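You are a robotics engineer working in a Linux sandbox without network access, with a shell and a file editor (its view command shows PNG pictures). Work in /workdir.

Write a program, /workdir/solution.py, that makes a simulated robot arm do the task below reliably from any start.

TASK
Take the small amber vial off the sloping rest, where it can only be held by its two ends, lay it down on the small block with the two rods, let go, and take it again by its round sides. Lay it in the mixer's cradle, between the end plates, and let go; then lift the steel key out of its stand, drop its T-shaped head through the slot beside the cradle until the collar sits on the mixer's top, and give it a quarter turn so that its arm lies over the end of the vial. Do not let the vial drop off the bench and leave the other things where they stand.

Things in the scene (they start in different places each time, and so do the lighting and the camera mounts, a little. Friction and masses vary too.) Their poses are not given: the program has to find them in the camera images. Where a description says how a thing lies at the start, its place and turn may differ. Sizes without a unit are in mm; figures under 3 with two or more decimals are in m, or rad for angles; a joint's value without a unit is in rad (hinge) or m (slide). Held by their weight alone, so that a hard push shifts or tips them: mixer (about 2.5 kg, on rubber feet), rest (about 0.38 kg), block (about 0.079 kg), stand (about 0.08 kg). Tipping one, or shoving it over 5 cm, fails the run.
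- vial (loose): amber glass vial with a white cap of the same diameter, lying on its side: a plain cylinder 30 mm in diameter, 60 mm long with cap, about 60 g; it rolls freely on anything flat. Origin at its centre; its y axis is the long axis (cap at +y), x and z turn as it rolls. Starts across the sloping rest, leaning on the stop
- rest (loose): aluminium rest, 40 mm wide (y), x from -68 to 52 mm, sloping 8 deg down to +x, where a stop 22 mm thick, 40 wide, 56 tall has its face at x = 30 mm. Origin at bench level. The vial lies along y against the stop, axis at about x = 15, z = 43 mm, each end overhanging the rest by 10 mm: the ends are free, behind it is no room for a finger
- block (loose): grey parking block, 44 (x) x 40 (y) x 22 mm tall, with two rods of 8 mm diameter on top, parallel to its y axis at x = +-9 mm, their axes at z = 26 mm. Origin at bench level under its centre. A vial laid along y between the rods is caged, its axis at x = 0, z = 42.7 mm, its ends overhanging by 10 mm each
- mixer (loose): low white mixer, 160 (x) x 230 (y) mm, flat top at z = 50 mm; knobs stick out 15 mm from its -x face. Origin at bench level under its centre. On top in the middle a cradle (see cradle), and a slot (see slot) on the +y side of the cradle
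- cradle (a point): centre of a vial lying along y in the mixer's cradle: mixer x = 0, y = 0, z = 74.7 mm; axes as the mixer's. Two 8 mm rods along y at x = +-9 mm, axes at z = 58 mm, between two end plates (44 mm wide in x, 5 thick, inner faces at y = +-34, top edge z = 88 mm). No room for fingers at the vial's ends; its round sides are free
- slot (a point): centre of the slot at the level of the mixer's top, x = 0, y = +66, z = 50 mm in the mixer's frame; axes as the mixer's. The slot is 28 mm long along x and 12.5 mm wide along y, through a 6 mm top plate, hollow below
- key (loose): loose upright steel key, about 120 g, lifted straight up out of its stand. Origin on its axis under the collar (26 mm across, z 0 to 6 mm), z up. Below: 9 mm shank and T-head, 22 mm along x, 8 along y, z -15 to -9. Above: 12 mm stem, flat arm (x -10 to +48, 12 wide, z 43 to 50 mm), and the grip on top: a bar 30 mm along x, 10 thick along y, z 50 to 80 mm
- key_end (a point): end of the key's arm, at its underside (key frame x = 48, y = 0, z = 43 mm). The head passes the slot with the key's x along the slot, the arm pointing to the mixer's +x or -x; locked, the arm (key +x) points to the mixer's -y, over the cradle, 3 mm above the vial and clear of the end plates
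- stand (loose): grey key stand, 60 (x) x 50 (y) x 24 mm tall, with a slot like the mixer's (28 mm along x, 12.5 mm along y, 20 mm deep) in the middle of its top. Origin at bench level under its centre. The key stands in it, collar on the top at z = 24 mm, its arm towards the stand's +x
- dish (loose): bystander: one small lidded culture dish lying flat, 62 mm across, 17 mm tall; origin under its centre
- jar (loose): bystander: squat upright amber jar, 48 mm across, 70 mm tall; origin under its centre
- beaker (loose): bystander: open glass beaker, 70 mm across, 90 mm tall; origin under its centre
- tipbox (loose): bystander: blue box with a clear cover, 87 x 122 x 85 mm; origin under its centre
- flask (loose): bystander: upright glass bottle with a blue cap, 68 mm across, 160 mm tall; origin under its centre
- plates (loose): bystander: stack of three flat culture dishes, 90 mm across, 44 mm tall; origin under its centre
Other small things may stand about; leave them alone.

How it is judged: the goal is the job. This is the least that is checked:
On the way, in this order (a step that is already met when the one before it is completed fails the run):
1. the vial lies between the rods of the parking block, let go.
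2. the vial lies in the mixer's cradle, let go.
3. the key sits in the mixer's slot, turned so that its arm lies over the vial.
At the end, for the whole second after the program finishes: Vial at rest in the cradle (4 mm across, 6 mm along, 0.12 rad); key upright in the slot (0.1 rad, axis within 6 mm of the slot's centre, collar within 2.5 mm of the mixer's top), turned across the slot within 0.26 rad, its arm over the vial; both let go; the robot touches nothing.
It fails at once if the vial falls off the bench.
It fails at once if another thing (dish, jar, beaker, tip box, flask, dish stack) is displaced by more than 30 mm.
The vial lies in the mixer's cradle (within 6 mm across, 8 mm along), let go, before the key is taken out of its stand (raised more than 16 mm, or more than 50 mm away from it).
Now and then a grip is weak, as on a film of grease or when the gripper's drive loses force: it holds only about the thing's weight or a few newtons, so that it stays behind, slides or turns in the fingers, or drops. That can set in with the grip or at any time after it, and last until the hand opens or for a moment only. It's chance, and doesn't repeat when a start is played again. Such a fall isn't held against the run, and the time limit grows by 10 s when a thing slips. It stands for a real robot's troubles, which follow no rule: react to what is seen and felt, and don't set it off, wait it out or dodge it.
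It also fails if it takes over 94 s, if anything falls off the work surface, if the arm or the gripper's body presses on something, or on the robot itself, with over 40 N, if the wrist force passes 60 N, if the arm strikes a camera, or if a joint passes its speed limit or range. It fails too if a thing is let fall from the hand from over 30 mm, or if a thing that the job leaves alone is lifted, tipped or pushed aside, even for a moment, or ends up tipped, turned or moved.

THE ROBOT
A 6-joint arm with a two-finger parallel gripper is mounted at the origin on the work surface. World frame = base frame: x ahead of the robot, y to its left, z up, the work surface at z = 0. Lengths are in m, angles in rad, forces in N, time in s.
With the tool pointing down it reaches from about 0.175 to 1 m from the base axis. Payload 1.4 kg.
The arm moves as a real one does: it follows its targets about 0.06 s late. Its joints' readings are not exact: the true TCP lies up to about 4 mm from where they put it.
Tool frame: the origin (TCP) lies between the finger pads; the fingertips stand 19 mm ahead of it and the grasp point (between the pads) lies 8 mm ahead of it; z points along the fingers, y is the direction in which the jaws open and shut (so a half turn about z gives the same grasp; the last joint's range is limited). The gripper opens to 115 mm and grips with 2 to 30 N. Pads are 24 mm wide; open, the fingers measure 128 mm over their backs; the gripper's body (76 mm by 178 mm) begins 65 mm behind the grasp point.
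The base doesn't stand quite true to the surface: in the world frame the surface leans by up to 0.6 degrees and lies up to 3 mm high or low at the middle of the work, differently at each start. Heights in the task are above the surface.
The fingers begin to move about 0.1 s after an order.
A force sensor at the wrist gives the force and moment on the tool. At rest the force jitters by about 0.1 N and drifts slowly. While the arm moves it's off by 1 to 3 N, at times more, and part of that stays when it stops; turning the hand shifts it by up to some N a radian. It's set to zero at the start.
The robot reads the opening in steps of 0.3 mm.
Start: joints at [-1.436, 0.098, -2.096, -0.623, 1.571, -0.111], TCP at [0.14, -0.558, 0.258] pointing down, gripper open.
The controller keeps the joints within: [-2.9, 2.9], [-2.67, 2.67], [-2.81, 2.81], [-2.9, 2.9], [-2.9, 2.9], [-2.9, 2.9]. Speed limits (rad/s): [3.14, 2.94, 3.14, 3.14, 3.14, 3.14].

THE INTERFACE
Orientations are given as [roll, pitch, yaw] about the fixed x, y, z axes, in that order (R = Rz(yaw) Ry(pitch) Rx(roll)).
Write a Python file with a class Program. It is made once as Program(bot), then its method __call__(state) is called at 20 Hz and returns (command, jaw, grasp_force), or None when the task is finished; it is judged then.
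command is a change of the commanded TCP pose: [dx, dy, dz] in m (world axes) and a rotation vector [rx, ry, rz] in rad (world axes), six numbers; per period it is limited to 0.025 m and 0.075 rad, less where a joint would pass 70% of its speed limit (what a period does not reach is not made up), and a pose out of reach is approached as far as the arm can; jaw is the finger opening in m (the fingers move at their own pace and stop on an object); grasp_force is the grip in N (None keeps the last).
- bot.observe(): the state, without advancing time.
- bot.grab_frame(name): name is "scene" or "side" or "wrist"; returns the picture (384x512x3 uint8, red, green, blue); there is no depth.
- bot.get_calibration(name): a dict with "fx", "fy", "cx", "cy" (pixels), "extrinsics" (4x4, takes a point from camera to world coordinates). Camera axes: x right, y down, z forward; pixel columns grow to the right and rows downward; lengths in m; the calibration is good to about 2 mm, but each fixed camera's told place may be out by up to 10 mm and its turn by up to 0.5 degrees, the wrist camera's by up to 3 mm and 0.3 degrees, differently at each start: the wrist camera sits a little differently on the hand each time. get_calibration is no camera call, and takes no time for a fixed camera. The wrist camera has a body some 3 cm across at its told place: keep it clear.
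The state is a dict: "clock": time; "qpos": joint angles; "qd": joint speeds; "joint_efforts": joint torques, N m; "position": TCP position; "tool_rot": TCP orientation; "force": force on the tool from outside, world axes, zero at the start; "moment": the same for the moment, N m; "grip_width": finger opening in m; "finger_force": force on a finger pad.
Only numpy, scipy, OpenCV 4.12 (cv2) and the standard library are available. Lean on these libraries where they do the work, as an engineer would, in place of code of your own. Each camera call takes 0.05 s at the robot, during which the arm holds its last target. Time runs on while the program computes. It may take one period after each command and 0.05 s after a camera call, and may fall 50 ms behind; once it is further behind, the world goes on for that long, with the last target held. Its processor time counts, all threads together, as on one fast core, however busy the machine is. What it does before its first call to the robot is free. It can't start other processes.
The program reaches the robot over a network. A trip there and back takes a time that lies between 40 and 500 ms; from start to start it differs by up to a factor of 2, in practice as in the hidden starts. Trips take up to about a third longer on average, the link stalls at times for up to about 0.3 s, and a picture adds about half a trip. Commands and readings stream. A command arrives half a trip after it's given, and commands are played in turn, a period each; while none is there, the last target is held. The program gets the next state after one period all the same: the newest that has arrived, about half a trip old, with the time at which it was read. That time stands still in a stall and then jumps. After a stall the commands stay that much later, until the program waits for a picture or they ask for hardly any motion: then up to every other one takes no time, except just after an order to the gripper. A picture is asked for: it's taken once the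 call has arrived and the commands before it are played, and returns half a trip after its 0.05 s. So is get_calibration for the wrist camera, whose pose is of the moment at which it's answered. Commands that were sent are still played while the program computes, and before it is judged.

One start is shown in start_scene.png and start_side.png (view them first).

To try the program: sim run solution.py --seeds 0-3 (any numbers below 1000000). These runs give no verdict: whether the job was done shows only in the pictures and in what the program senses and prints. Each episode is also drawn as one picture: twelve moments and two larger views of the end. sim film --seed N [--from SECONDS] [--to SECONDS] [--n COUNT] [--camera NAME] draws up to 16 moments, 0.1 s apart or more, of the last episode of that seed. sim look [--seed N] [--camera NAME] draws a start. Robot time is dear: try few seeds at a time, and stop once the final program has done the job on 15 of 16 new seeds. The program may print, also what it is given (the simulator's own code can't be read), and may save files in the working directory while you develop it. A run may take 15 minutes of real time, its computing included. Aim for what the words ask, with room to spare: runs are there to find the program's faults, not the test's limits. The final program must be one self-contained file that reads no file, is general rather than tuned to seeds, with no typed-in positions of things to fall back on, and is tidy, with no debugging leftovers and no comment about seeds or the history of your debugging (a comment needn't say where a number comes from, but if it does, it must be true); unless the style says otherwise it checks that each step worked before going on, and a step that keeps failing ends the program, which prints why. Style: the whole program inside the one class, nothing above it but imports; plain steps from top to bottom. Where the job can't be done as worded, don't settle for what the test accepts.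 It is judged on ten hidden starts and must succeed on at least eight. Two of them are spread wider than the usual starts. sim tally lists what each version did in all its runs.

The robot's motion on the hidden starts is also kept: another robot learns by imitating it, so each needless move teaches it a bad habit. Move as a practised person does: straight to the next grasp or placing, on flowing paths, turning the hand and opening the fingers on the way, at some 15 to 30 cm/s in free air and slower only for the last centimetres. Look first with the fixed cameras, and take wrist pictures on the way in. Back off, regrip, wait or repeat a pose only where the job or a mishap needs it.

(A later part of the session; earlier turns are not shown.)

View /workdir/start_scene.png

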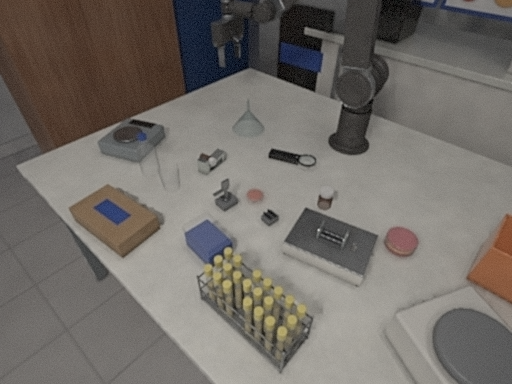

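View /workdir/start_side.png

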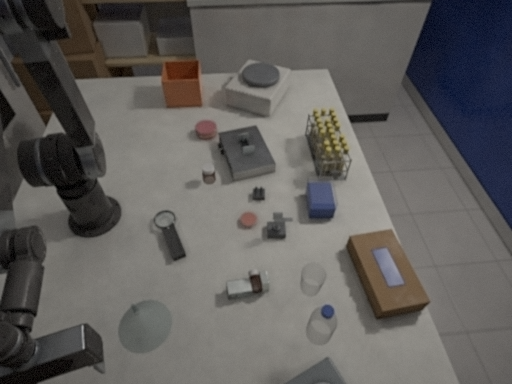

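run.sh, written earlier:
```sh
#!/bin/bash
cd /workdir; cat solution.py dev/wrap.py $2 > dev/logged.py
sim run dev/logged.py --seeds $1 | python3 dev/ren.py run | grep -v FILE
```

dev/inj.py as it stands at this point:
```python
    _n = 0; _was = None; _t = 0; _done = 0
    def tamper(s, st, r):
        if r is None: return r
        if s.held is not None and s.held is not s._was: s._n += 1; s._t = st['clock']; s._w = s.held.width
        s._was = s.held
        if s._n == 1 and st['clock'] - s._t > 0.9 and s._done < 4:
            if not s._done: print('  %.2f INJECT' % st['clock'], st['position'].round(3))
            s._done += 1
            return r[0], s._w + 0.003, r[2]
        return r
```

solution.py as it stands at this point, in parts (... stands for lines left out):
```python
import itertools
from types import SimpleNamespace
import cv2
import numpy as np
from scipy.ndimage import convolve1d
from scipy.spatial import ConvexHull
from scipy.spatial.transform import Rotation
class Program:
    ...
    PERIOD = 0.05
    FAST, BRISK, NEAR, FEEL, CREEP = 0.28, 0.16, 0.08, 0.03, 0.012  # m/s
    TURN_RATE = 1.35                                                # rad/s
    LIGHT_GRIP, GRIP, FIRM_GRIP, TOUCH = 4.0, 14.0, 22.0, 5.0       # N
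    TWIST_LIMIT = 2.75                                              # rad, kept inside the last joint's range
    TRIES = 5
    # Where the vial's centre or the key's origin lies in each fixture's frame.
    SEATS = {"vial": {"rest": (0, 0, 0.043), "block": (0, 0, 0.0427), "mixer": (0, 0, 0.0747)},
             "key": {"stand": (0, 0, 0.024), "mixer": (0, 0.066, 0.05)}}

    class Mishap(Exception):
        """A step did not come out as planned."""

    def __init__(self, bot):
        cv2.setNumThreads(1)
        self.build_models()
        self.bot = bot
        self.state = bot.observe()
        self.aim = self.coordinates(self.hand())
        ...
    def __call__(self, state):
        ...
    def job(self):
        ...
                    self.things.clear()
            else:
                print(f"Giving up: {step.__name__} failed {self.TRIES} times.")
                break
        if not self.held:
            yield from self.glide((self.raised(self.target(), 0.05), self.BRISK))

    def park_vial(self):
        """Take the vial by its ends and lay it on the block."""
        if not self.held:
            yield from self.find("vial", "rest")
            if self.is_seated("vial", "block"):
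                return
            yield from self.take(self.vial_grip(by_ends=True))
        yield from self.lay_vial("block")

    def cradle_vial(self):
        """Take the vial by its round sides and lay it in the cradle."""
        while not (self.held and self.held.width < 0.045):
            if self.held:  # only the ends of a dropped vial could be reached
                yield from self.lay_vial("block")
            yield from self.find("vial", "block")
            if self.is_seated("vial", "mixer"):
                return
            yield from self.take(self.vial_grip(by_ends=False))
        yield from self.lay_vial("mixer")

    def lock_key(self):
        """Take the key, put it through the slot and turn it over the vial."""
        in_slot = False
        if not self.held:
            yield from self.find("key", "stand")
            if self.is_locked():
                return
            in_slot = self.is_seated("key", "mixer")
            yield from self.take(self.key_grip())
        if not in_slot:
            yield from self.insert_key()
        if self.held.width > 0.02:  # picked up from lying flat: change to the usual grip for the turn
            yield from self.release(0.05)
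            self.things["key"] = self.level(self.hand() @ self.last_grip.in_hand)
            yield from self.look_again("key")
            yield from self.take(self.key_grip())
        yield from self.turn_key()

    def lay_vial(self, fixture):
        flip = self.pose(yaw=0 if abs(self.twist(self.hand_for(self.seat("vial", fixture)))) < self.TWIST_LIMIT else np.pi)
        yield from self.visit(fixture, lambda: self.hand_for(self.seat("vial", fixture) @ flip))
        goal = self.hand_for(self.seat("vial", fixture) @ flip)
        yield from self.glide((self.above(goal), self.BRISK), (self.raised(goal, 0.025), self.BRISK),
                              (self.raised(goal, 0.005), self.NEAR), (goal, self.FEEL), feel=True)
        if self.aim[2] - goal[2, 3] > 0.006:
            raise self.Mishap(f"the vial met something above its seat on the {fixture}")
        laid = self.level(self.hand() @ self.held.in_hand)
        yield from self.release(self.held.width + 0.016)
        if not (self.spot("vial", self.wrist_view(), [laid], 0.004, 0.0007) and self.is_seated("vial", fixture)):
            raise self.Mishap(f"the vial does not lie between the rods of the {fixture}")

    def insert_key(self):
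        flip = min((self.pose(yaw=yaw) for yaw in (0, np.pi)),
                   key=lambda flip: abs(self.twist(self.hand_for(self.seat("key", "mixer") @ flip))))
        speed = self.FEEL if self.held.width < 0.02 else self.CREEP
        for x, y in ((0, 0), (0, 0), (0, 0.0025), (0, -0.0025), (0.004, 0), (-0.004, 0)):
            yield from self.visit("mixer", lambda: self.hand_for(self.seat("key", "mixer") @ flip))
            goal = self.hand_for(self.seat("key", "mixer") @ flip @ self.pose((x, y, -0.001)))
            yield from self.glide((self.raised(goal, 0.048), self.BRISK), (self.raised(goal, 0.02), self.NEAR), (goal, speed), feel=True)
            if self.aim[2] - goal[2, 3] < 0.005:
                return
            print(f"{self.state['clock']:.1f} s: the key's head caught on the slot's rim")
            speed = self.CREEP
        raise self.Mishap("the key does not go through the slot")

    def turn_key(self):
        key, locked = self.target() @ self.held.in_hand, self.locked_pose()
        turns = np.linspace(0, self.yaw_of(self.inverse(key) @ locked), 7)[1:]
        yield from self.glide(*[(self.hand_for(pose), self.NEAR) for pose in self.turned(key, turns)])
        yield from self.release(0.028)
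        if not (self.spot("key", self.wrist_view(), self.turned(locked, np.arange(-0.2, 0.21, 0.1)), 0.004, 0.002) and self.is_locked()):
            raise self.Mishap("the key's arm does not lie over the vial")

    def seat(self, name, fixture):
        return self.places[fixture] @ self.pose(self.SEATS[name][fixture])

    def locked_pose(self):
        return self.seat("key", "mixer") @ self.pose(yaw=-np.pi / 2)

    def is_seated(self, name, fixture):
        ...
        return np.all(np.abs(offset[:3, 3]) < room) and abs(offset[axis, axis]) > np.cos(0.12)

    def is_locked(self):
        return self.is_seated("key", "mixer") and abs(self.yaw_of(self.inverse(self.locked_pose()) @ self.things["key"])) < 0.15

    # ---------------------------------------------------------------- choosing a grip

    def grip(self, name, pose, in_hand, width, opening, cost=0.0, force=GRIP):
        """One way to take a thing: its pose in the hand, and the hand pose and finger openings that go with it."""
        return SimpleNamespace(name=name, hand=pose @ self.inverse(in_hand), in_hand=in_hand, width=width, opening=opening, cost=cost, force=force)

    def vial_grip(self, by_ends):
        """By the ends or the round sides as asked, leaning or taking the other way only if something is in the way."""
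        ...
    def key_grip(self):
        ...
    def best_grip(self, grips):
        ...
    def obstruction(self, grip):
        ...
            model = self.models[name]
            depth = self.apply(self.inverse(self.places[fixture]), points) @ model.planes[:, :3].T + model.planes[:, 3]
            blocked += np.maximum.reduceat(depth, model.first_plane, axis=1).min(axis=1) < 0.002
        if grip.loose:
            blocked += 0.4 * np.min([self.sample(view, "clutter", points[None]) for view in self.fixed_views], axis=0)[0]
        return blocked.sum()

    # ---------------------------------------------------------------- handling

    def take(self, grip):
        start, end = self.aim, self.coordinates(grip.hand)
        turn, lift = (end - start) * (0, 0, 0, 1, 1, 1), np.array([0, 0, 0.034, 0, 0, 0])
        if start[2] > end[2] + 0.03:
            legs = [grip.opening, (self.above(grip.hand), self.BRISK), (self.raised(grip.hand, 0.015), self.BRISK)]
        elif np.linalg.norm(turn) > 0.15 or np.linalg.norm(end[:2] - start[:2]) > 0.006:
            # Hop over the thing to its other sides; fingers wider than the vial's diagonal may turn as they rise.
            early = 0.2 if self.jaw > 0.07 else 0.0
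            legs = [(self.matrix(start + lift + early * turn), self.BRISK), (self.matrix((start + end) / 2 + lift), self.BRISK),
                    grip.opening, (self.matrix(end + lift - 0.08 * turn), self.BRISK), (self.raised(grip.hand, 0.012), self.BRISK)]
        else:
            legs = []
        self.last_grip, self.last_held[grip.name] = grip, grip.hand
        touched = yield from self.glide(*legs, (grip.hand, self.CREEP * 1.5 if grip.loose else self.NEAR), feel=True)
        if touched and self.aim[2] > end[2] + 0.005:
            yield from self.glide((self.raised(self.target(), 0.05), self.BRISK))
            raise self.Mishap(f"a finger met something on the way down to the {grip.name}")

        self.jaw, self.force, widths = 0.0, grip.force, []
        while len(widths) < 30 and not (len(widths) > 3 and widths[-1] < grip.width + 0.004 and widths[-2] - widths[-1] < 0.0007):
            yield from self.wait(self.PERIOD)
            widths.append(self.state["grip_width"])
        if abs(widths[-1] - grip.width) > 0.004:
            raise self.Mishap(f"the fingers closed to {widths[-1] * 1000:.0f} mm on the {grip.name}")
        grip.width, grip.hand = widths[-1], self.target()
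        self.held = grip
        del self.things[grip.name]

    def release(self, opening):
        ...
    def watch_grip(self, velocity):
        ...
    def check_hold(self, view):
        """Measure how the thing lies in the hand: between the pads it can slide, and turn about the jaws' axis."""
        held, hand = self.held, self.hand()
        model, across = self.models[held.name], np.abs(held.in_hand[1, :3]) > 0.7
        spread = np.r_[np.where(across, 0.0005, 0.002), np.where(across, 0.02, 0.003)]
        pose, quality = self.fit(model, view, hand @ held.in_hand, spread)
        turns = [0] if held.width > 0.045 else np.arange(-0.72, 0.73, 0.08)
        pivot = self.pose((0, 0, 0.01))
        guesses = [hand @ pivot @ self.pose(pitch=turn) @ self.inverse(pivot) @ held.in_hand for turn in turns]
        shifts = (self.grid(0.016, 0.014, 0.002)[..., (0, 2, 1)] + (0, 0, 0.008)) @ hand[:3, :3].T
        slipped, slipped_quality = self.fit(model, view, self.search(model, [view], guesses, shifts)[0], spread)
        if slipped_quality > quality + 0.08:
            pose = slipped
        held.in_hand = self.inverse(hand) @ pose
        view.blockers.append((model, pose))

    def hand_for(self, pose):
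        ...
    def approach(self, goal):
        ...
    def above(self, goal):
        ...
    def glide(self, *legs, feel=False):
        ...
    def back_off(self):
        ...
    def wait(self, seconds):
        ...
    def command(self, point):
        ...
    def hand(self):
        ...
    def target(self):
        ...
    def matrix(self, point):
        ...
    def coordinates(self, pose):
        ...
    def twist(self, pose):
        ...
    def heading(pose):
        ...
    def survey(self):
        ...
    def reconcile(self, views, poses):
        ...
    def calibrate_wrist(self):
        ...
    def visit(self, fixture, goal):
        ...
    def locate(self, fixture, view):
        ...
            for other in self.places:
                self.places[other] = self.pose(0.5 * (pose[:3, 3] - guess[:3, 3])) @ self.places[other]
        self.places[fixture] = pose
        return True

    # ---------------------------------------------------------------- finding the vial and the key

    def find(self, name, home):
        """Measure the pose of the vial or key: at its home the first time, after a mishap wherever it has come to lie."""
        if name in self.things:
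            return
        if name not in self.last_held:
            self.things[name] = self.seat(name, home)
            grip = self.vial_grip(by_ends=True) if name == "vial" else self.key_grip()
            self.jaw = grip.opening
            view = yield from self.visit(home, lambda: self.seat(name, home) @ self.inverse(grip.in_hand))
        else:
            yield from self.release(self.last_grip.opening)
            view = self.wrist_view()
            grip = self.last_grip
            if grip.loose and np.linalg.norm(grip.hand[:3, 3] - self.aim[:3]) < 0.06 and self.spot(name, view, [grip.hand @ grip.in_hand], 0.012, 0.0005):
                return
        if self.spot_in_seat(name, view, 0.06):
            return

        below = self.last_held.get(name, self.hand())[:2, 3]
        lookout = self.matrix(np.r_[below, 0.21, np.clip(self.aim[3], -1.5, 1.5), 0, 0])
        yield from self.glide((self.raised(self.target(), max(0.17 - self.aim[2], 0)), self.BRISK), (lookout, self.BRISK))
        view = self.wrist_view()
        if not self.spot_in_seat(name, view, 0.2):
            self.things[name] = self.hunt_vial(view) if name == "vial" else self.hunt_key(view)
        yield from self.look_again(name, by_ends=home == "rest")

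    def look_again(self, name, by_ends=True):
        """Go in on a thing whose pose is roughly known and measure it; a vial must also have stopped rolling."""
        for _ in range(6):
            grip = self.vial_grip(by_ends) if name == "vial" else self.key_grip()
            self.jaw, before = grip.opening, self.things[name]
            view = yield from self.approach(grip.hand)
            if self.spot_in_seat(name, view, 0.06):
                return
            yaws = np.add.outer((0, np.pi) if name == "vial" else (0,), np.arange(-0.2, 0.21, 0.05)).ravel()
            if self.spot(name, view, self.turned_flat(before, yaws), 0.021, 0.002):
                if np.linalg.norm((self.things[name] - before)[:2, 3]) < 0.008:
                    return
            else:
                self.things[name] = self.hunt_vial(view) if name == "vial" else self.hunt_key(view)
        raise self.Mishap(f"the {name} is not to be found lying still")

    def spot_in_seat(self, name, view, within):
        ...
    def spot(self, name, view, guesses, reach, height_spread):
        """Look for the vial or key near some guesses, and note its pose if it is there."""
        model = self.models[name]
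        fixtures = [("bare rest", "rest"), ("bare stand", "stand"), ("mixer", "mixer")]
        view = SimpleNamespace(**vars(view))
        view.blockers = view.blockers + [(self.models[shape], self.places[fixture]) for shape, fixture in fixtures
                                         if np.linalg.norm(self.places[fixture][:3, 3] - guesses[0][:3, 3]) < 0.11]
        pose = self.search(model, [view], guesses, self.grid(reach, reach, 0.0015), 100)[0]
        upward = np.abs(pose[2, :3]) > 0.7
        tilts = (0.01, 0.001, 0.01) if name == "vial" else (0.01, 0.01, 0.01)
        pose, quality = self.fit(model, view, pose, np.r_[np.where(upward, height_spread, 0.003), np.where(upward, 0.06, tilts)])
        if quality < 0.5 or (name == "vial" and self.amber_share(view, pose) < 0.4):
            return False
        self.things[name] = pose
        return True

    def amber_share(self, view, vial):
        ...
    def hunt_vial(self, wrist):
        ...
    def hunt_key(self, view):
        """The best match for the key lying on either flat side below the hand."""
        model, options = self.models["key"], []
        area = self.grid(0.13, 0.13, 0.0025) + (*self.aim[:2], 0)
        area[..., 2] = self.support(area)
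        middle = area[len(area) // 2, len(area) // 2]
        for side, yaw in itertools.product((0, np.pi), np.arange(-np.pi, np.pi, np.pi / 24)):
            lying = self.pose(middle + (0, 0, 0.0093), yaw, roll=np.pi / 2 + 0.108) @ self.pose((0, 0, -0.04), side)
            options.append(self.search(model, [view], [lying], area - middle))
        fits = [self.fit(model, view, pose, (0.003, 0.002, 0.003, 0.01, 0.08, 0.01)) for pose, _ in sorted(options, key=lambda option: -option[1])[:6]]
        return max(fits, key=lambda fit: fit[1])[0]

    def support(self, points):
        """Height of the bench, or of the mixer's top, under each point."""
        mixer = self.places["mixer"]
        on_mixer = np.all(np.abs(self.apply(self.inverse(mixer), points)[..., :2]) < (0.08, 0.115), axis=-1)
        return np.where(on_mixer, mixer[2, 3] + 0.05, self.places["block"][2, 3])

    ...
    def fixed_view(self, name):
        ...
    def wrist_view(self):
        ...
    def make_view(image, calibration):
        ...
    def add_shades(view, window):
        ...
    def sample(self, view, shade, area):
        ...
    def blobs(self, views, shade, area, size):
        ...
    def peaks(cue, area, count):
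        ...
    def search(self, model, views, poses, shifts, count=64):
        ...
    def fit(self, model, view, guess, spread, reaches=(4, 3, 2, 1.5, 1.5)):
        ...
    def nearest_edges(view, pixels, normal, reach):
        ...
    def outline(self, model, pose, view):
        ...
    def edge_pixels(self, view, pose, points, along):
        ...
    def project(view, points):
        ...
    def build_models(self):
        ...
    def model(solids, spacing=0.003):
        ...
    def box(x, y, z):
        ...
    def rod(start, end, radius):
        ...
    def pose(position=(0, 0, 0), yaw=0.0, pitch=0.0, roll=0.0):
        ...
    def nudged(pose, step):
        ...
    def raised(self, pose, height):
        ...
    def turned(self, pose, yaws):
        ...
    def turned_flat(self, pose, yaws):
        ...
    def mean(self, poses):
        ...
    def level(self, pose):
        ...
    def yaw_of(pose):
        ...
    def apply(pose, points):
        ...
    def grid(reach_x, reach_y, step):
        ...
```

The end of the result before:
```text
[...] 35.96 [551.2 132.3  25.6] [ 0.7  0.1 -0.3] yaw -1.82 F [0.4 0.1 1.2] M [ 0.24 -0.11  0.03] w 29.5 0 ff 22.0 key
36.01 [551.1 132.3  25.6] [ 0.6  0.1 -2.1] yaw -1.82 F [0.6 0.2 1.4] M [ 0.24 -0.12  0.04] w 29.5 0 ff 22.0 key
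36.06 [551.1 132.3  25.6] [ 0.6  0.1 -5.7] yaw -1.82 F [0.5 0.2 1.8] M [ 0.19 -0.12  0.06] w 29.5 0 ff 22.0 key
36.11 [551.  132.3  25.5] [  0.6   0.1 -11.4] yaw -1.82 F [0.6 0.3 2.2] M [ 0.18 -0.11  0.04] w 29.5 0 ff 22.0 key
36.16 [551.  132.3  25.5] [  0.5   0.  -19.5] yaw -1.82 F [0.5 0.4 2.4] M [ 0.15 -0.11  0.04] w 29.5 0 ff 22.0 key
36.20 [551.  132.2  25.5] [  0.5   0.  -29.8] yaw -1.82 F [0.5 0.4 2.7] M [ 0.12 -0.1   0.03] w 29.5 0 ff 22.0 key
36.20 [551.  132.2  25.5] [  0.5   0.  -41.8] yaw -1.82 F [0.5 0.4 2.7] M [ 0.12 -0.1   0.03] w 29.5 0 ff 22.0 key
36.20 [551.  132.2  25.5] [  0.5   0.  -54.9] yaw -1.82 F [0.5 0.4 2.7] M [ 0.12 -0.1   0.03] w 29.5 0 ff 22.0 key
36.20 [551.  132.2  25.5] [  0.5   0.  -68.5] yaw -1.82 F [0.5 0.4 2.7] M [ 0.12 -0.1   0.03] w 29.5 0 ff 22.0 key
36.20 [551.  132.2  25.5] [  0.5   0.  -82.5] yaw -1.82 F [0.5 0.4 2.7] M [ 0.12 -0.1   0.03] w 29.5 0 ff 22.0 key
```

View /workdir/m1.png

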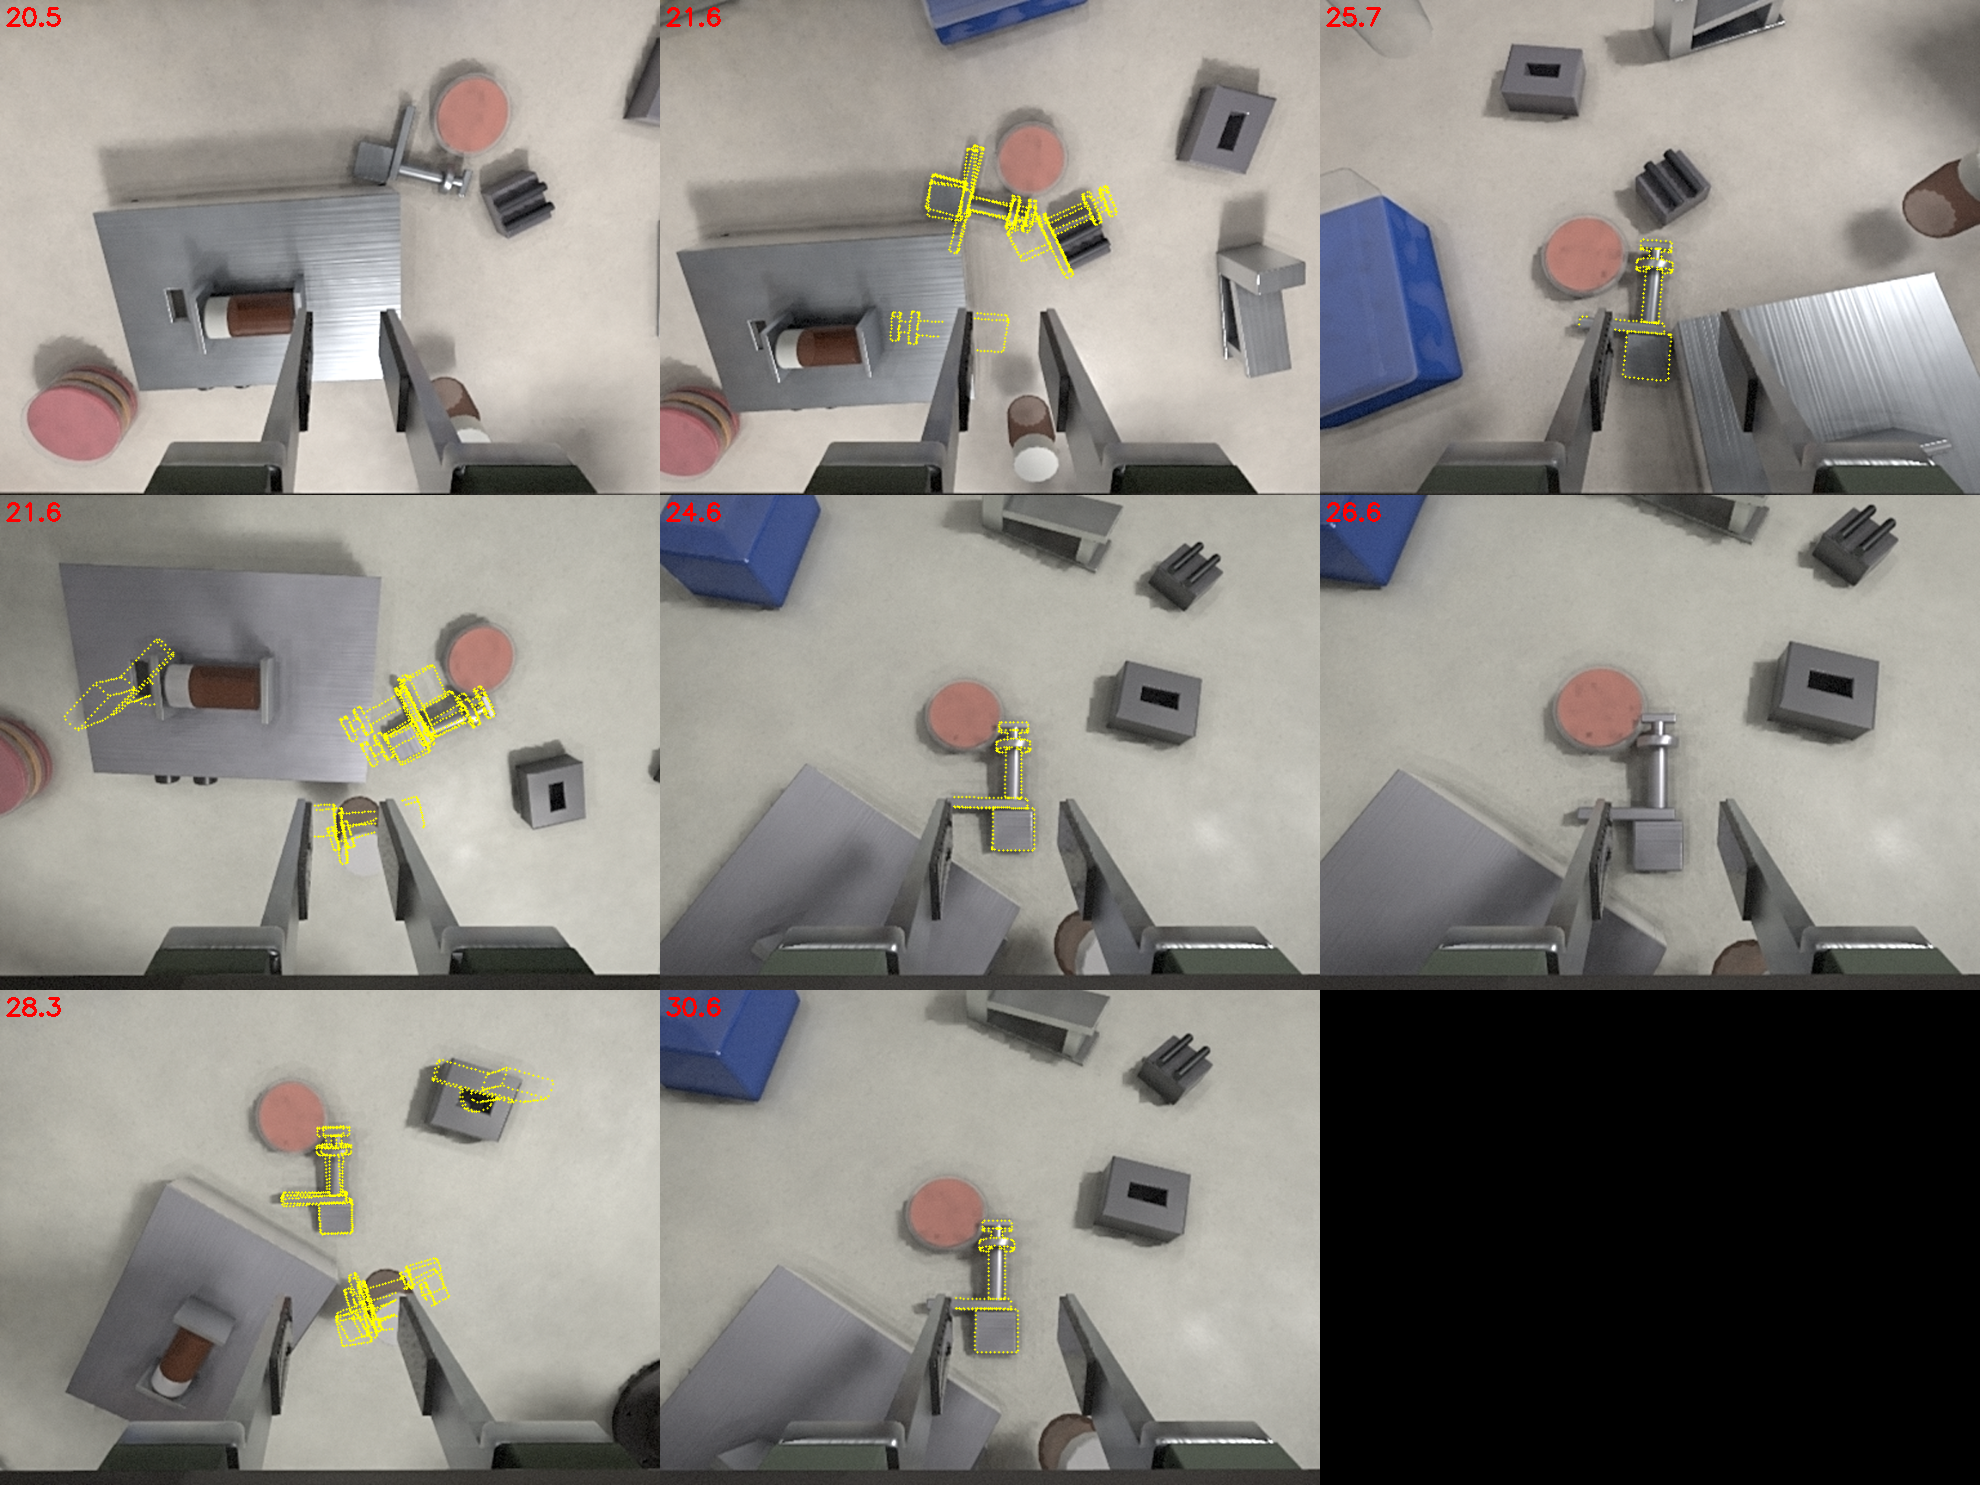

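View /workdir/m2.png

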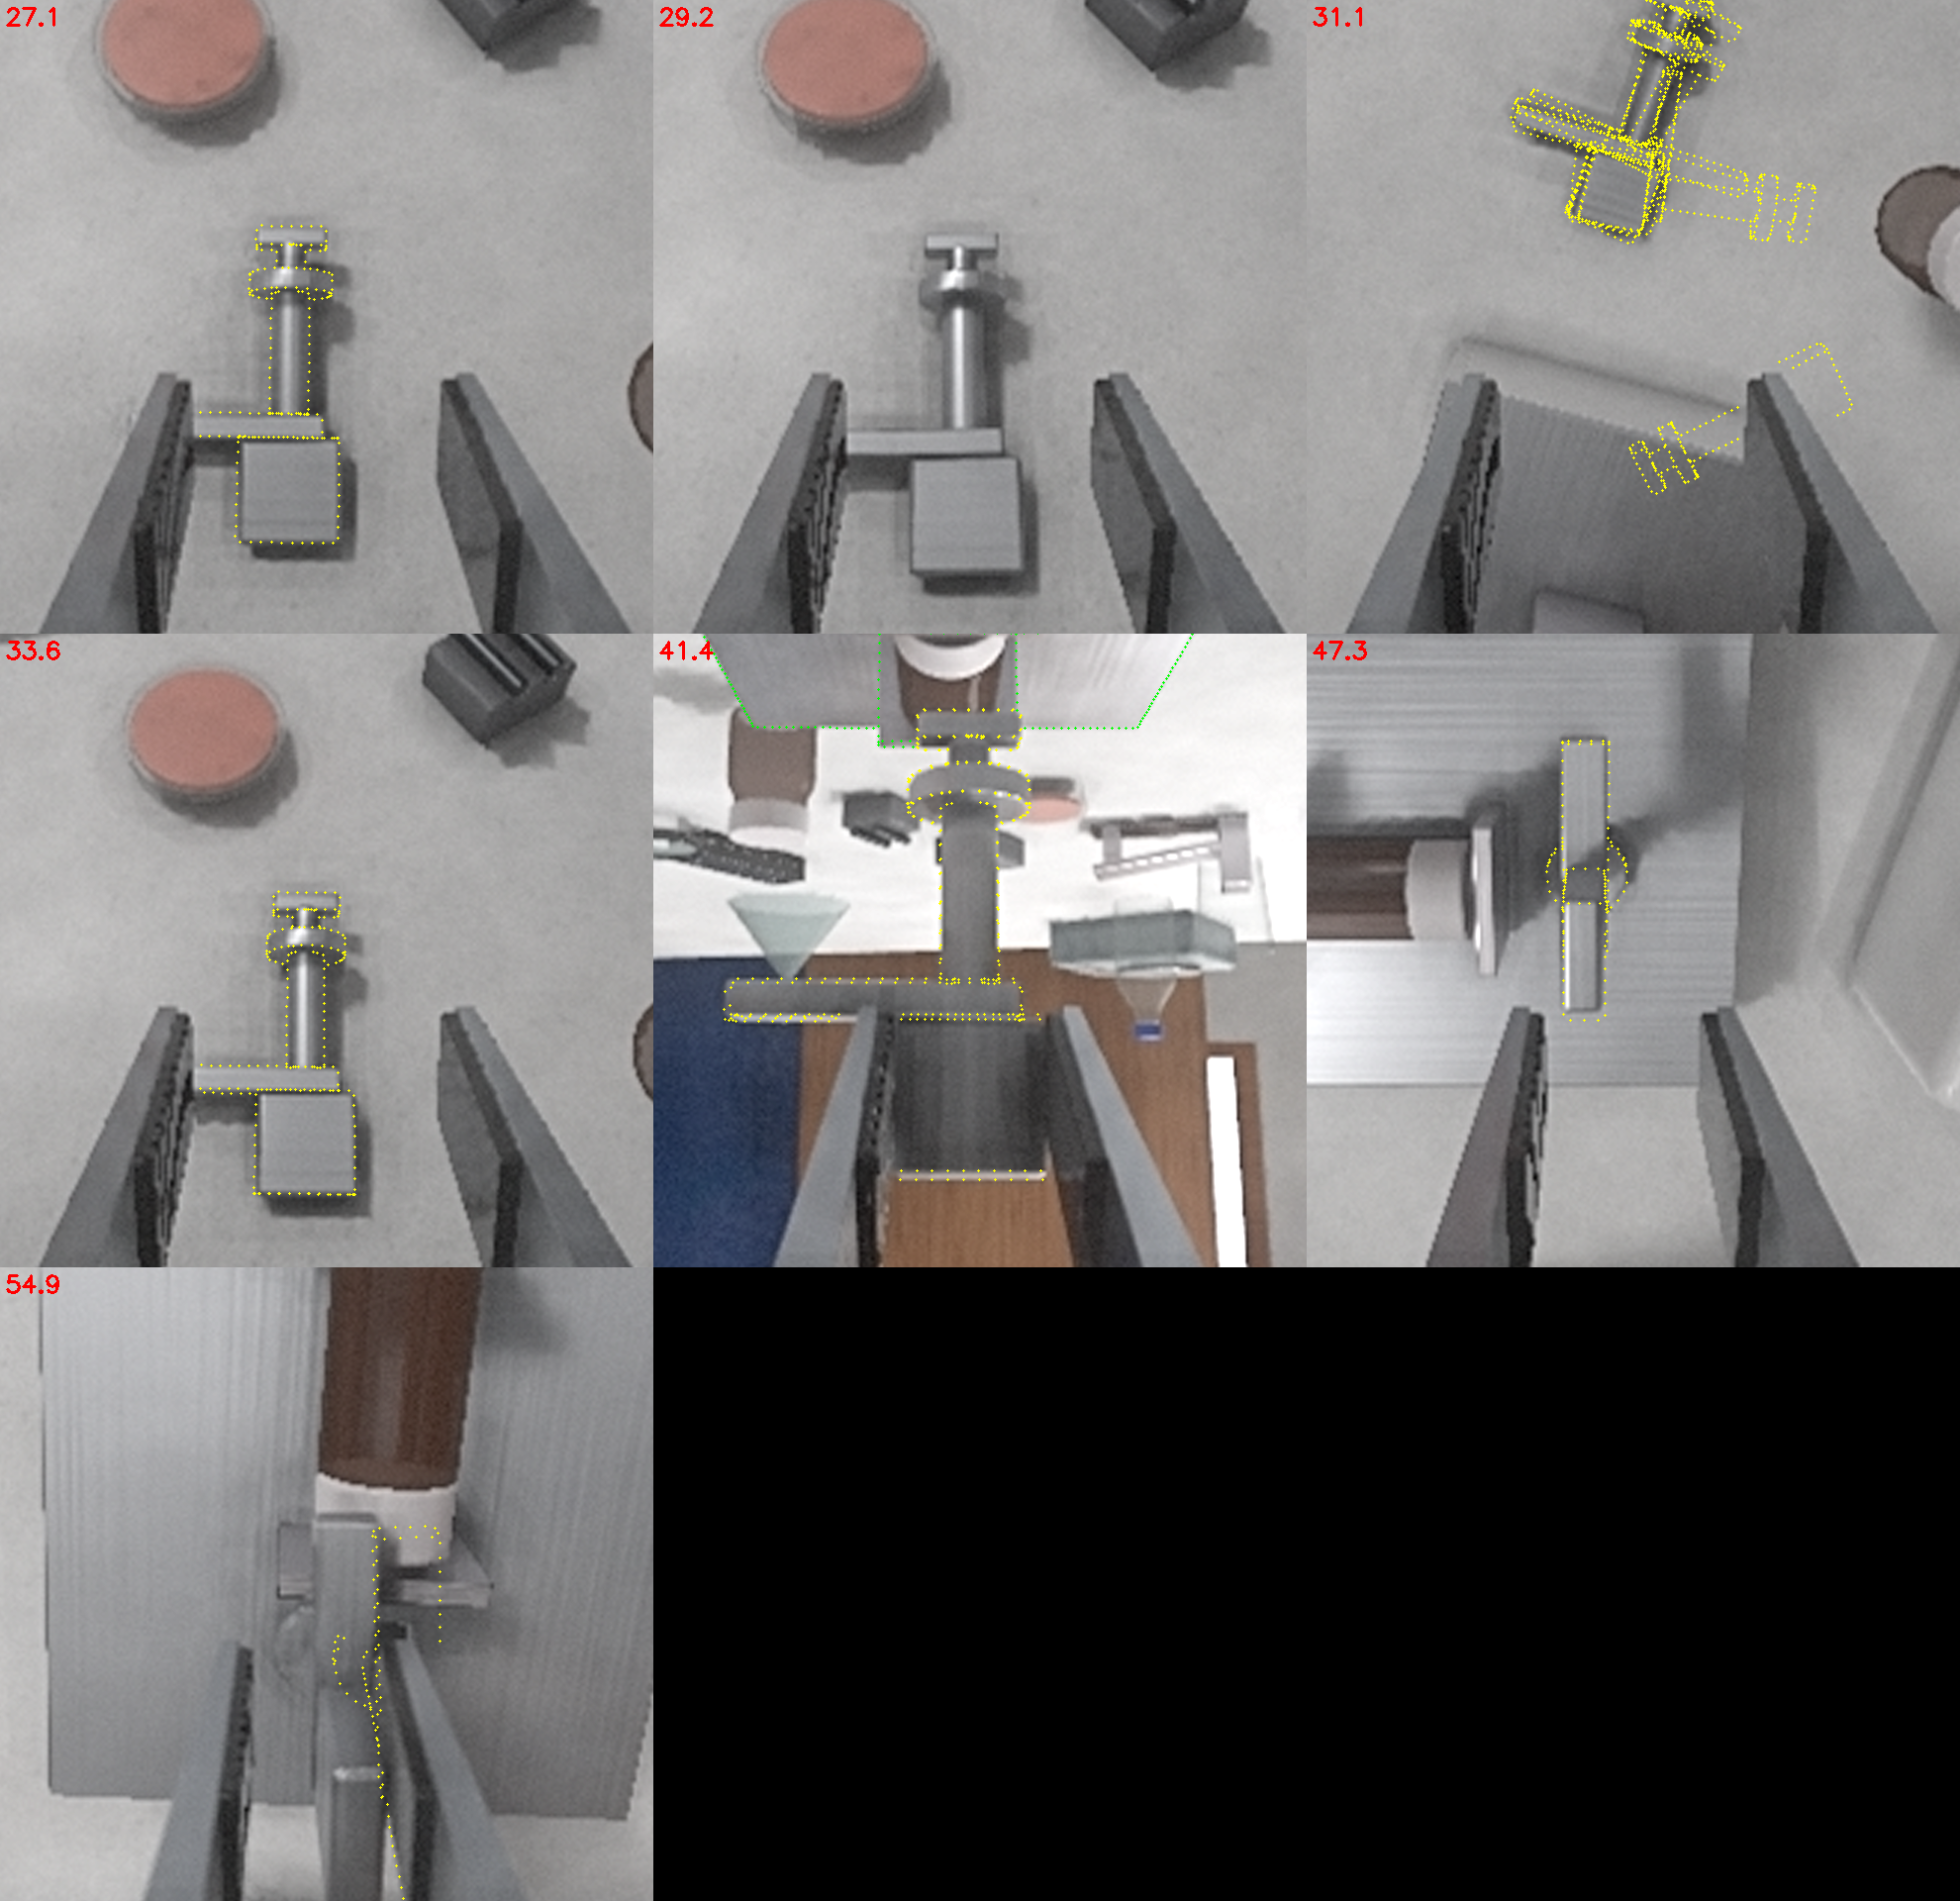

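```bash
cd /workdir; python3 - <<'E'
s=open('solution.py').read()
def rep(a,b):
    global s
    assert s.count(a)==1,a
    s=s.replace(a,b)
def between(a,b,new):
    global s
    i=s.index(a);j=s.index(b,i);s=s[:i]+new+s[j:]
rep('''"mixer": (0, 0.066, 0.05)}}
''','''"mixer": (0, 0.066, 0.05)}}
    # Kinds of grip: the thing, its width between the pads, and the fingers' opening around it.
    GRIPS = {"ends": ("vial", 0.06, 0.078), "sides": ("vial", 0.03, 0.046),
             "flats": ("key", 0.01, 0.03), "slanted": ("key", 0.03, 0.048), "stem": ("key", 0.012, 0.03)}
''')
between('    def park_vial','    def lay_vial','''    def park_vial(self):
        """Take the vial by its ends and lay it on the block."""
        if not self.held:
            yield from self.find("vial", "ends")
            if self.is_seated("vial", "block"):
                return
            yield from self.take("ends")
        yield from self.lay_vial("block")

    def cradle_vial(self):
        """Take the vial by its round sides and lay it in the cradle."""
        while not (self.held and self.held.kind == "sides"):
            if self.held:  # only the ends of a dropped vial could be reached
                yield from self.lay_vial("block")
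            yield from self.find("vial", "sides")
            if self.is_seated("vial", "mixer"):
                return
            yield from self.take("sides")
        yield from self.lay_vial("mixer")

    def lock_key(self):
        """Take the key, put it through the slot and turn it over the vial."""
        in_slot = False
        while not (self.held and self.held.kind == "flats"):
            if self.held:
                yield from self.right_key()
            yield from self.find("key", "flats")
            if self.is_locked():
                return
            in_slot = self.is_seated("key", "mixer")
            yield from self.take("flats")
        if not in_slot:
            yield from self.insert_key()
        yield from self.turn_key()

''')
rep('speed = self.FEEL if self.held.width < 0.02 else self.CREEP','speed = self.FEEL if self.held.kind == "flats" else self.CREEP')
rep('''    def seat(self, name''','''    def right_key(self):
        """A fallen key held at a slant is stood up in the slot; one held by its stem is first laid down where there is room."""
        held = self.held
        if held.kind == "slanted":
            yield from self.insert_key()
        else:
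            goal = self.hand_for(self.clear_place(held.hand @ held.in_hand))
            yield from self.approach(goal)
            yield from self.glide((self.above(goal), self.BRISK), (self.raised(goal, 0.012), self.BRISK), (goal, self.CREEP), feel=True)
        self.things["key"] = self.target() @ held.in_hand
        yield from self.release(held.opening)
        yield from self.look_again("key", "flats")

    def seat(self, name''')
between('    def grip(self','    # ---------------------------------------------------------------- handling','''    def choose_grip(self, name, kind):
        """The cheapest grip on the vial or key as it lies: of the kind asked for and upright, unless something is in the way."""
        pose = self.things[name]
        loose = not any(self.is_seated(name, fixture) for fixture in self.SEATS[name])
        grips = self.vial_grips(pose) if name == "vial" else self.key_grips(pose)
        for grip in grips:
            known, unknown = self.obstruction(grip, pose)
            grip.loose, grip.blocked = loose, known > 0
            grip.cost += 2 * (grip.kind != kind) + 0.1 * abs(self.coordinates(grip.hand)[3] - self.aim[3])
            grip.cost += (5 * grip.blocked + 0.2 * unknown if loose else 0.5 * known) + 100 * (abs(self.twist(grip.hand)) > self.TWIST_LIMIT)
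        return min(grips, key=lambda grip: grip.cost)

    def grip(self, kind, pose, in_hand, cost):
        name, width, opening = self.GRIPS[kind]
        return SimpleNamespace(name=name, kind=kind, width=width, opening=opening, hand=pose @ self.inverse(in_hand), in_hand=in_hand,
                               cost=cost, force=self.FIRM_GRIP if kind == "slanted" else self.GRIP)

    def vial_grips(self, vial):
        grips = []
        for quarter, lean in itertools.product(range(4), (0, 0.2, -0.2, 0.45, -0.45)):
            kind = ("ends", "sides")[quarter % 2]
            in_hand = self.pose((0, 0, 0.013 if lean else 0.011), yaw=quarter * np.pi / 2, roll=np.pi)
            cap_reversed = kind == "sides" and abs(self.twist(self.seat("vial", "mixer") @ self.inverse(in_hand))) > self.TWIST_LIMIT
            cost = abs(lean) + (0, 0, 0.4, 0.1)[quarter] + 0.3 * cap_reversed
            grips.append(self.grip(kind, vial @ self.pose(pitch=lean), in_hand, cost))
        return grips

    def key_grips(self, key):
        """An upright key is taken by its bar's flats; one lying flat across the bar, at a slant that lets the hand stand it up."""
        grips = []
        if key[2, 2] > 0.8:
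            for yaw in (0, np.pi):
                grip = self.grip("flats", key, self.pose((0, 0, 0.074), yaw=yaw, roll=np.pi), 0.15 * yaw)
                if self.is_seated("key", "mixer"):
                    grip.cost += 50 * (abs(self.twist(grip.hand) + self.yaw_of(self.inverse(key) @ self.locked_pose())) > self.TWIST_LIMIT)
                grips.append(grip)
            return grips
        y_up = self.pose(yaw=0 if key[2, 1] > 0 else np.pi)
        for yaw in (-np.pi / 2, np.pi / 2):
            for slant in (0.65, 0.5):
                pad_corner = y_up @ self.pose((0, -0.0035, 0.07), roll=np.pi / 2 + slant)
                hand = pad_corner @ self.pose((0, -0.012, -0.019), yaw=yaw)
                grips.append(self.grip("slanted", key, self.inverse(hand), 0.5 * (yaw > 0) - slant))
            hand = y_up @ self.pose((0, 0.014, 0.0245), roll=np.pi / 2) @ self.pose(yaw=yaw)
            grips.append(self.grip("stem", key, self.inverse(hand), 1.0))
        return grips

    def clear_place(self, key):
        """A pose on the bench near this one where the lying key can be laid down and taken at a slant."""
        options = []
        for shift in self.grid(0.15, 0.15, 0.05).reshape(-1, 3):
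            spot = np.clip(key[:3, 3] + shift, (0.35, -0.4, 0), (0.7, 0.4, 0))
            spot[2] = self.bench_height(spot) + 0.014
            for pose in self.turned_flat(self.pose(spot - key[:3, 3]) @ key, np.arange(6) * np.pi / 3):
                grip = self.key_grips(pose)[0]
                known, unknown = self.obstruction(grip, pose, self.box((-35, 0, 35, 55), (0,), (-25, 0, 25, 50, 90)))
                twists = [abs(self.twist(hand)) for hand in (grip.hand, self.hand_for(pose))]
                options.append((5 * known + 0.2 * unknown + np.linalg.norm(shift) + 0.1 * twists[0] + 100 * (max(twists) > 2.4), pose))
        return min(options, key=lambda option: option[0])[1]

    def obstruction(self, grip, pose, extra=np.empty((0, 3))):
        """How many points of the open hand lie in the bench or a known thing, and how many in anything that the fixed cameras saw at the start."""
        half = grip.opening * 500
        hand = np.vstack([self.box((-12, 0, 12), (-half - 8, -half, half, half + 8), (19, 5, -10, -25, -40)),
                          self.box((-38, 0, 38), np.linspace(-89, 89, 9), (-57, -80, -110)),
                          self.box((-15, 15), (-15, 15), (-15, 15)) + self.mount[:3, 3]])
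        points = np.vstack([self.apply(grip.hand, hand), self.apply(pose, extra)])
        known = points[:, 2] < pose[2, 3] - 0.013
        for shape, fixture in (("bare rest", "rest"), ("block", "block"), ("mixer", "mixer"), ("flask", "flask"),
                               ("stand" if grip.name == "vial" else "bare stand", "stand")):
            model = self.models[shape]
            depth = self.apply(self.inverse(self.places[fixture]), points) @ model.planes[:, :3].T + model.planes[:, 3]
            known |= np.maximum.reduceat(depth, model.first_plane, axis=1).min(axis=1) < 0.004
        return known.sum(), np.min([self.sample(view, "clutter", points[None]) for view in self.fixed_views], axis=0).sum()

''')
rep('''    def take(self, grip):
''','''    def take(self, kind):
        grip = self.choose_grip(self.GRIPS[kind][0], kind)
        if grip.loose and grip.blocked:
            raise self.Mishap(f"there is no room for the hand where the {grip.name} lies")
''')
rep("self.CREEP * 1.5 if grip.loose","self.CREEP if grip.loose")
rep("if touched and self.aim[2] > end[2] + 0.005:","if touched and self.aim[2] > end[2] + 0.007:")
rep('''on the way down to the {grip.name}")
''','''on the way down to the {grip.name}")
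        if touched:
            yield from self.glide((self.raised(self.target(), 0.001), self.NEAR))
''')
rep("turns = [0] if held.width > 0.045 else","turns = [0] if held.kind == \"ends\" else")
rep("def find(self, name, home):","def find(self, name, kind):")
rep('''            self.things[name] = self.seat(name, home)
            grip = self.vial_grip(by_ends=True) if name == "vial" else self.key_grip()
''','''            home = "rest" if name == "vial" else "stand"
            self.things[name] = self.seat(name, home)
            grip = self.choose_grip(name, kind)
''')
rep('self.look_again(name, by_ends=home == "rest")','self.look_again(name, kind)')
rep('def look_again(self, name, by_ends=True)','def look_again(self, name, kind)')
rep('            grip = self.vial_grip(by_ends) if name == "vial" else self.key_grip()\n','            grip = self.choose_grip(name, kind)\n')
rep('''        return np.where(on_mixer, mixer[2, 3] + 0.05, self.places["block"][2, 3])
''','''        return np.where(on_mixer, mixer[2, 3] + 0.05, self.bench_height(points))

    def bench_height(self, points):
        """Interpolated between the fixtures, nearer ones counting for more."""
        bases = np.array([self.places[fixture][:3, 3] for fixture in ("rest", "block", "stand", "mixer")])
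        weights = 1 / (np.sum((points[..., None, :2] - bases[:, :2]) ** 2, axis=-1) + 0.01)
        return weights @ bases[:, 2] / weights.sum(axis=-1) + 0.001
''')
rep("if quality < 0.5 or (name","if quality < 0.53 or (name")
rep("self.turned_flat(before, yaws), 0.021, 0.002)","self.turned_flat(before, yaws), 0.021, 0.001)")
rep("(0.003, 0.002, 0.003, 0.01, 0.08, 0.01)","(0.003, 0.0007, 0.003, 0.01, 0.08, 0.01)")
open('solution.py','w').write(s)
w=open('dev/wrap.py').read()
a=w.index("    def take");b=w.index("    def tamper")
w=w[:a]+"""    def take(s, kind):
        g = s.choose_grip(s.GRIPS[kind][0], kind)
        c = s.coordinates(g.hand); print('  %.2f take %s %s cost %.2f ypr' % (s.state['clock'], g.name, g.kind, g.cost), c[3:].round(2)); yield from super().take(kind)
"""+w[b:]
open('dev/wrap.py','w').write(w)
E
dev/run.sh 15,18,20 dev/inj.py | awk '/^seed|peaks/{p=1} /printed/{p=0} /take key/{p=1} p||/ s[,:] /'
```

```text
seed 15: ran (46.89 s, 1.78 s of it while the program computed)
  peaks (forces smoothed over 0.04 s; joint_speed as a share of its limit): {'wrist_N': 10.48, 'joint_speed': 0.43}
      18.54 take key flats cost 0.00 ypr [ 0.41 -0.01 -0.  ]
      20.94 INJECT [ 0.494 -0.078  0.2  ]
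    21.6 s, lock_key: the key slipped out of the fingers
      23.18 spot key False q=0.26 a=-1.00 at [ 489. -150.   21.] [ 3.7 -3.6 -0.1] [-0.2  0.1 -0.4]
      27.20 spot key True q=0.75 a=-1.00 at [530.  52.  13.] [-1.2  0.3  0.7] [ -0.  -10.5  -1.3]
      27.20 take key slanted cost 2.42 ypr [-1.82 -0.61 -0.  ]
      35.29 hold 0.76 0.76 [-0.1  0.5 -0.6] [ 0.7 -0.   0. ]
      35.29 mixer True q=0.73 [-0.6 -0.6 -0.4] [-0.1 -0.  -0.3]
      41.36 spot key True q=0.71 a=-1.00 at [572. 393.  50.] [ 0.4 -0.7 -0.2] [ 0.3 -0.  -0.6]
      41.36 take key flats cost 0.47 ypr [-0.23  0.    0.  ]
      44.78 spot key True q=0.74 a=-1.00 at [572. 394.  51.] [-1.2 -1.2  0.4] [ 0.4  0.2 10.8]
seed 18: ran (53.47 s, 1.29 s of it while the program computed)
  peaks (forces smoothed over 0.04 s; joint_speed as a share of its limit): {'wrist_N': 9.52, 'joint_speed': 0.43}
    11.3 s, cradle_vial: the grip on the vial is weak
    14.4 s, cradle_vial: the vial slipped out of the fingers
      43.35 take key flats cost 0.01 ypr [-0.45 -0.   -0.  ]
      47.55 hold 0.85 0.83 [-0.3 -0.1  1.4] [-0.  -0.5  0. ]
      47.55 mixer True q=0.74 [ 0.8 -0.5  0.5] [-0.1 -0.3  0. ]
      51.33 spot key True q=0.75 a=-1.00 at [536. 259.  53.] [ 0.4 -0.  -0.5] [-0.2  0.  11.8]
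seed 20: ran (91.45 s, 14.16 s of it while the program computed)
  peaks (forces smoothed over 0.04 s; joint_speed as a share of its limit): {'wrist_N': 59.3, 'joint_speed': 0.75}
      16.90 take key flats cost 0.00 ypr [ 0.32 -0.01 -0.01]
      19.25 INJECT [ 0.44  -0.046  0.198]
    19.9 s, lock_key: the key slipped out of the fingers
      21.45 spot key False q=0.19 a=-1.00 at [511. 251.  50.] [ 4.  -4.2  0.1] [ 0.  -0.1 74.1]
      25.31 spot key True q=0.65 a=-1.00 at [509. -21.  14.] [-3.6 -0.4 -0.5] [  0.2 -11.6  -1.3]
      25.31 take key stem cost 4.40 ypr [2.49 0.11 0.  ]
      41.05 spot key False q=0.48 a=-1.00 at [364. -68.  13.] [ 1.8  0.6 -6. ] [  0.1 -11.5  -1.3]
      44.05 spot key False q=0.36 a=-1.00 at [303. -44.  13.] [-2.4  0.6  4.7] [-0.2 14.2 -1.9]
      47.07 spot key False q=0.27 a=-1.00 at [ 427. -129.   22.] [ 1.4 -7.9 -0.2] [  0.2   0.  178.4]
      47.07 spot key False q=0.24 a=-1.00 at [442. -96.  13.] [  0.2  -1.1 -11.7] [-0.2 11.7 -1.3]
      51.60 spot key False q=0.39 a=-1.00 at [ 437. -242.   13.] [ 2.9 -0.   1.5] [ 0.  -9.5 -1.2]
      54.40 spot key False q=0.40 a=-1.00 at [ 602. -249.   12.] [-14.9   1.2  10.6] [-0.5 18.  -2.2]
      58.71 spot key False q=0.22 a=-1.00 at [ 564. -208.   12.] [-3.4 -0.4 -2.7] [-0.   8.6 -0.9]
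    58.7 s, lock_key: the key is not to be found lying still
      62.66 spot key False q=0.34 a=-1.00 at [ 426. -125.   22.] [ 1.7 -4.1 -0.1] [   0.2    0.1 -178.8]
      65.68 spot key False q=0.00 a=-1.00 at [363. -77.  13.] [-6.8  0.3 -3.2] [ 0.  -5.7 -0.6]
      68.62 spot key False q=0.35 a=-1.00 at [302. -46.  14.] [ 14.7  -1.3 -12.9] [-0.4 19.1 -2.3]
      71.78 spot key True q=0.61 a=-1.00 at [361. -77.  13.] [-2.2 -0.1 -0. ] [  0.1 -12.1  -1.2]
      71.78 take key slanted cost 1.35 ypr [ 0.43 -0.76 -0.  ]
    73.6 s, lock_key: a finger met something on the way down to the key
      75.97 spot key False q=0.34 a=-1.00 at [ 423. -127.   22.] [-1.7 -4.7 -0.2] [-0.3 -0.1  2.1]
      78.53 spot key True q=0.56 a=-1.00 at [363. -80.  13.] [-8.6  0.4 -2.8] [-0.  -5.3 -0.6]
      79.65 spot key False q=0.47 a=-1.00 at [361. -80.  13.] [-0.  -0.4  1.8] [ 0.1 -9.2 -1. ]
      82.26 spot key False q=0.35 a=-1.00 at [298. -55.  13.] [ 25.3  -1.6 -13.1] [-0.3 20.1 -2.2]
      85.86 spot key True q=0.54 a=-1.00 at [360. -75.  13.] [-4.1 -0.1 -0.7] [  0.1 -12.3  -1.2]
      85.86 take key slanted cost 1.35 ypr [ 0.43 -0.76 -0.01]
    87.5 s, lock_key: a finger met something on the way down to the key
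      87.81 spot key True q=0.56 a=-1.00 at [356. -74.  13.] [ 3.3 -0.3  2.8] [-0.   1.1 -0.1]
      87.81 take key slanted cost 1.35 ypr [ 0.4  -0.76 -0.  ]
    89.3 s, lock_key: a finger met something on the way down to the key
    Giving up: lock_key failed 5 times.
seed 15 drawn, picture: /workdir/pics/film_57_15.png
seed 18 drawn, picture: /workdir/pics/film_57_18.png
seed 20 drawn, picture: /workdir/pics/film_57_20.png
3 run
```

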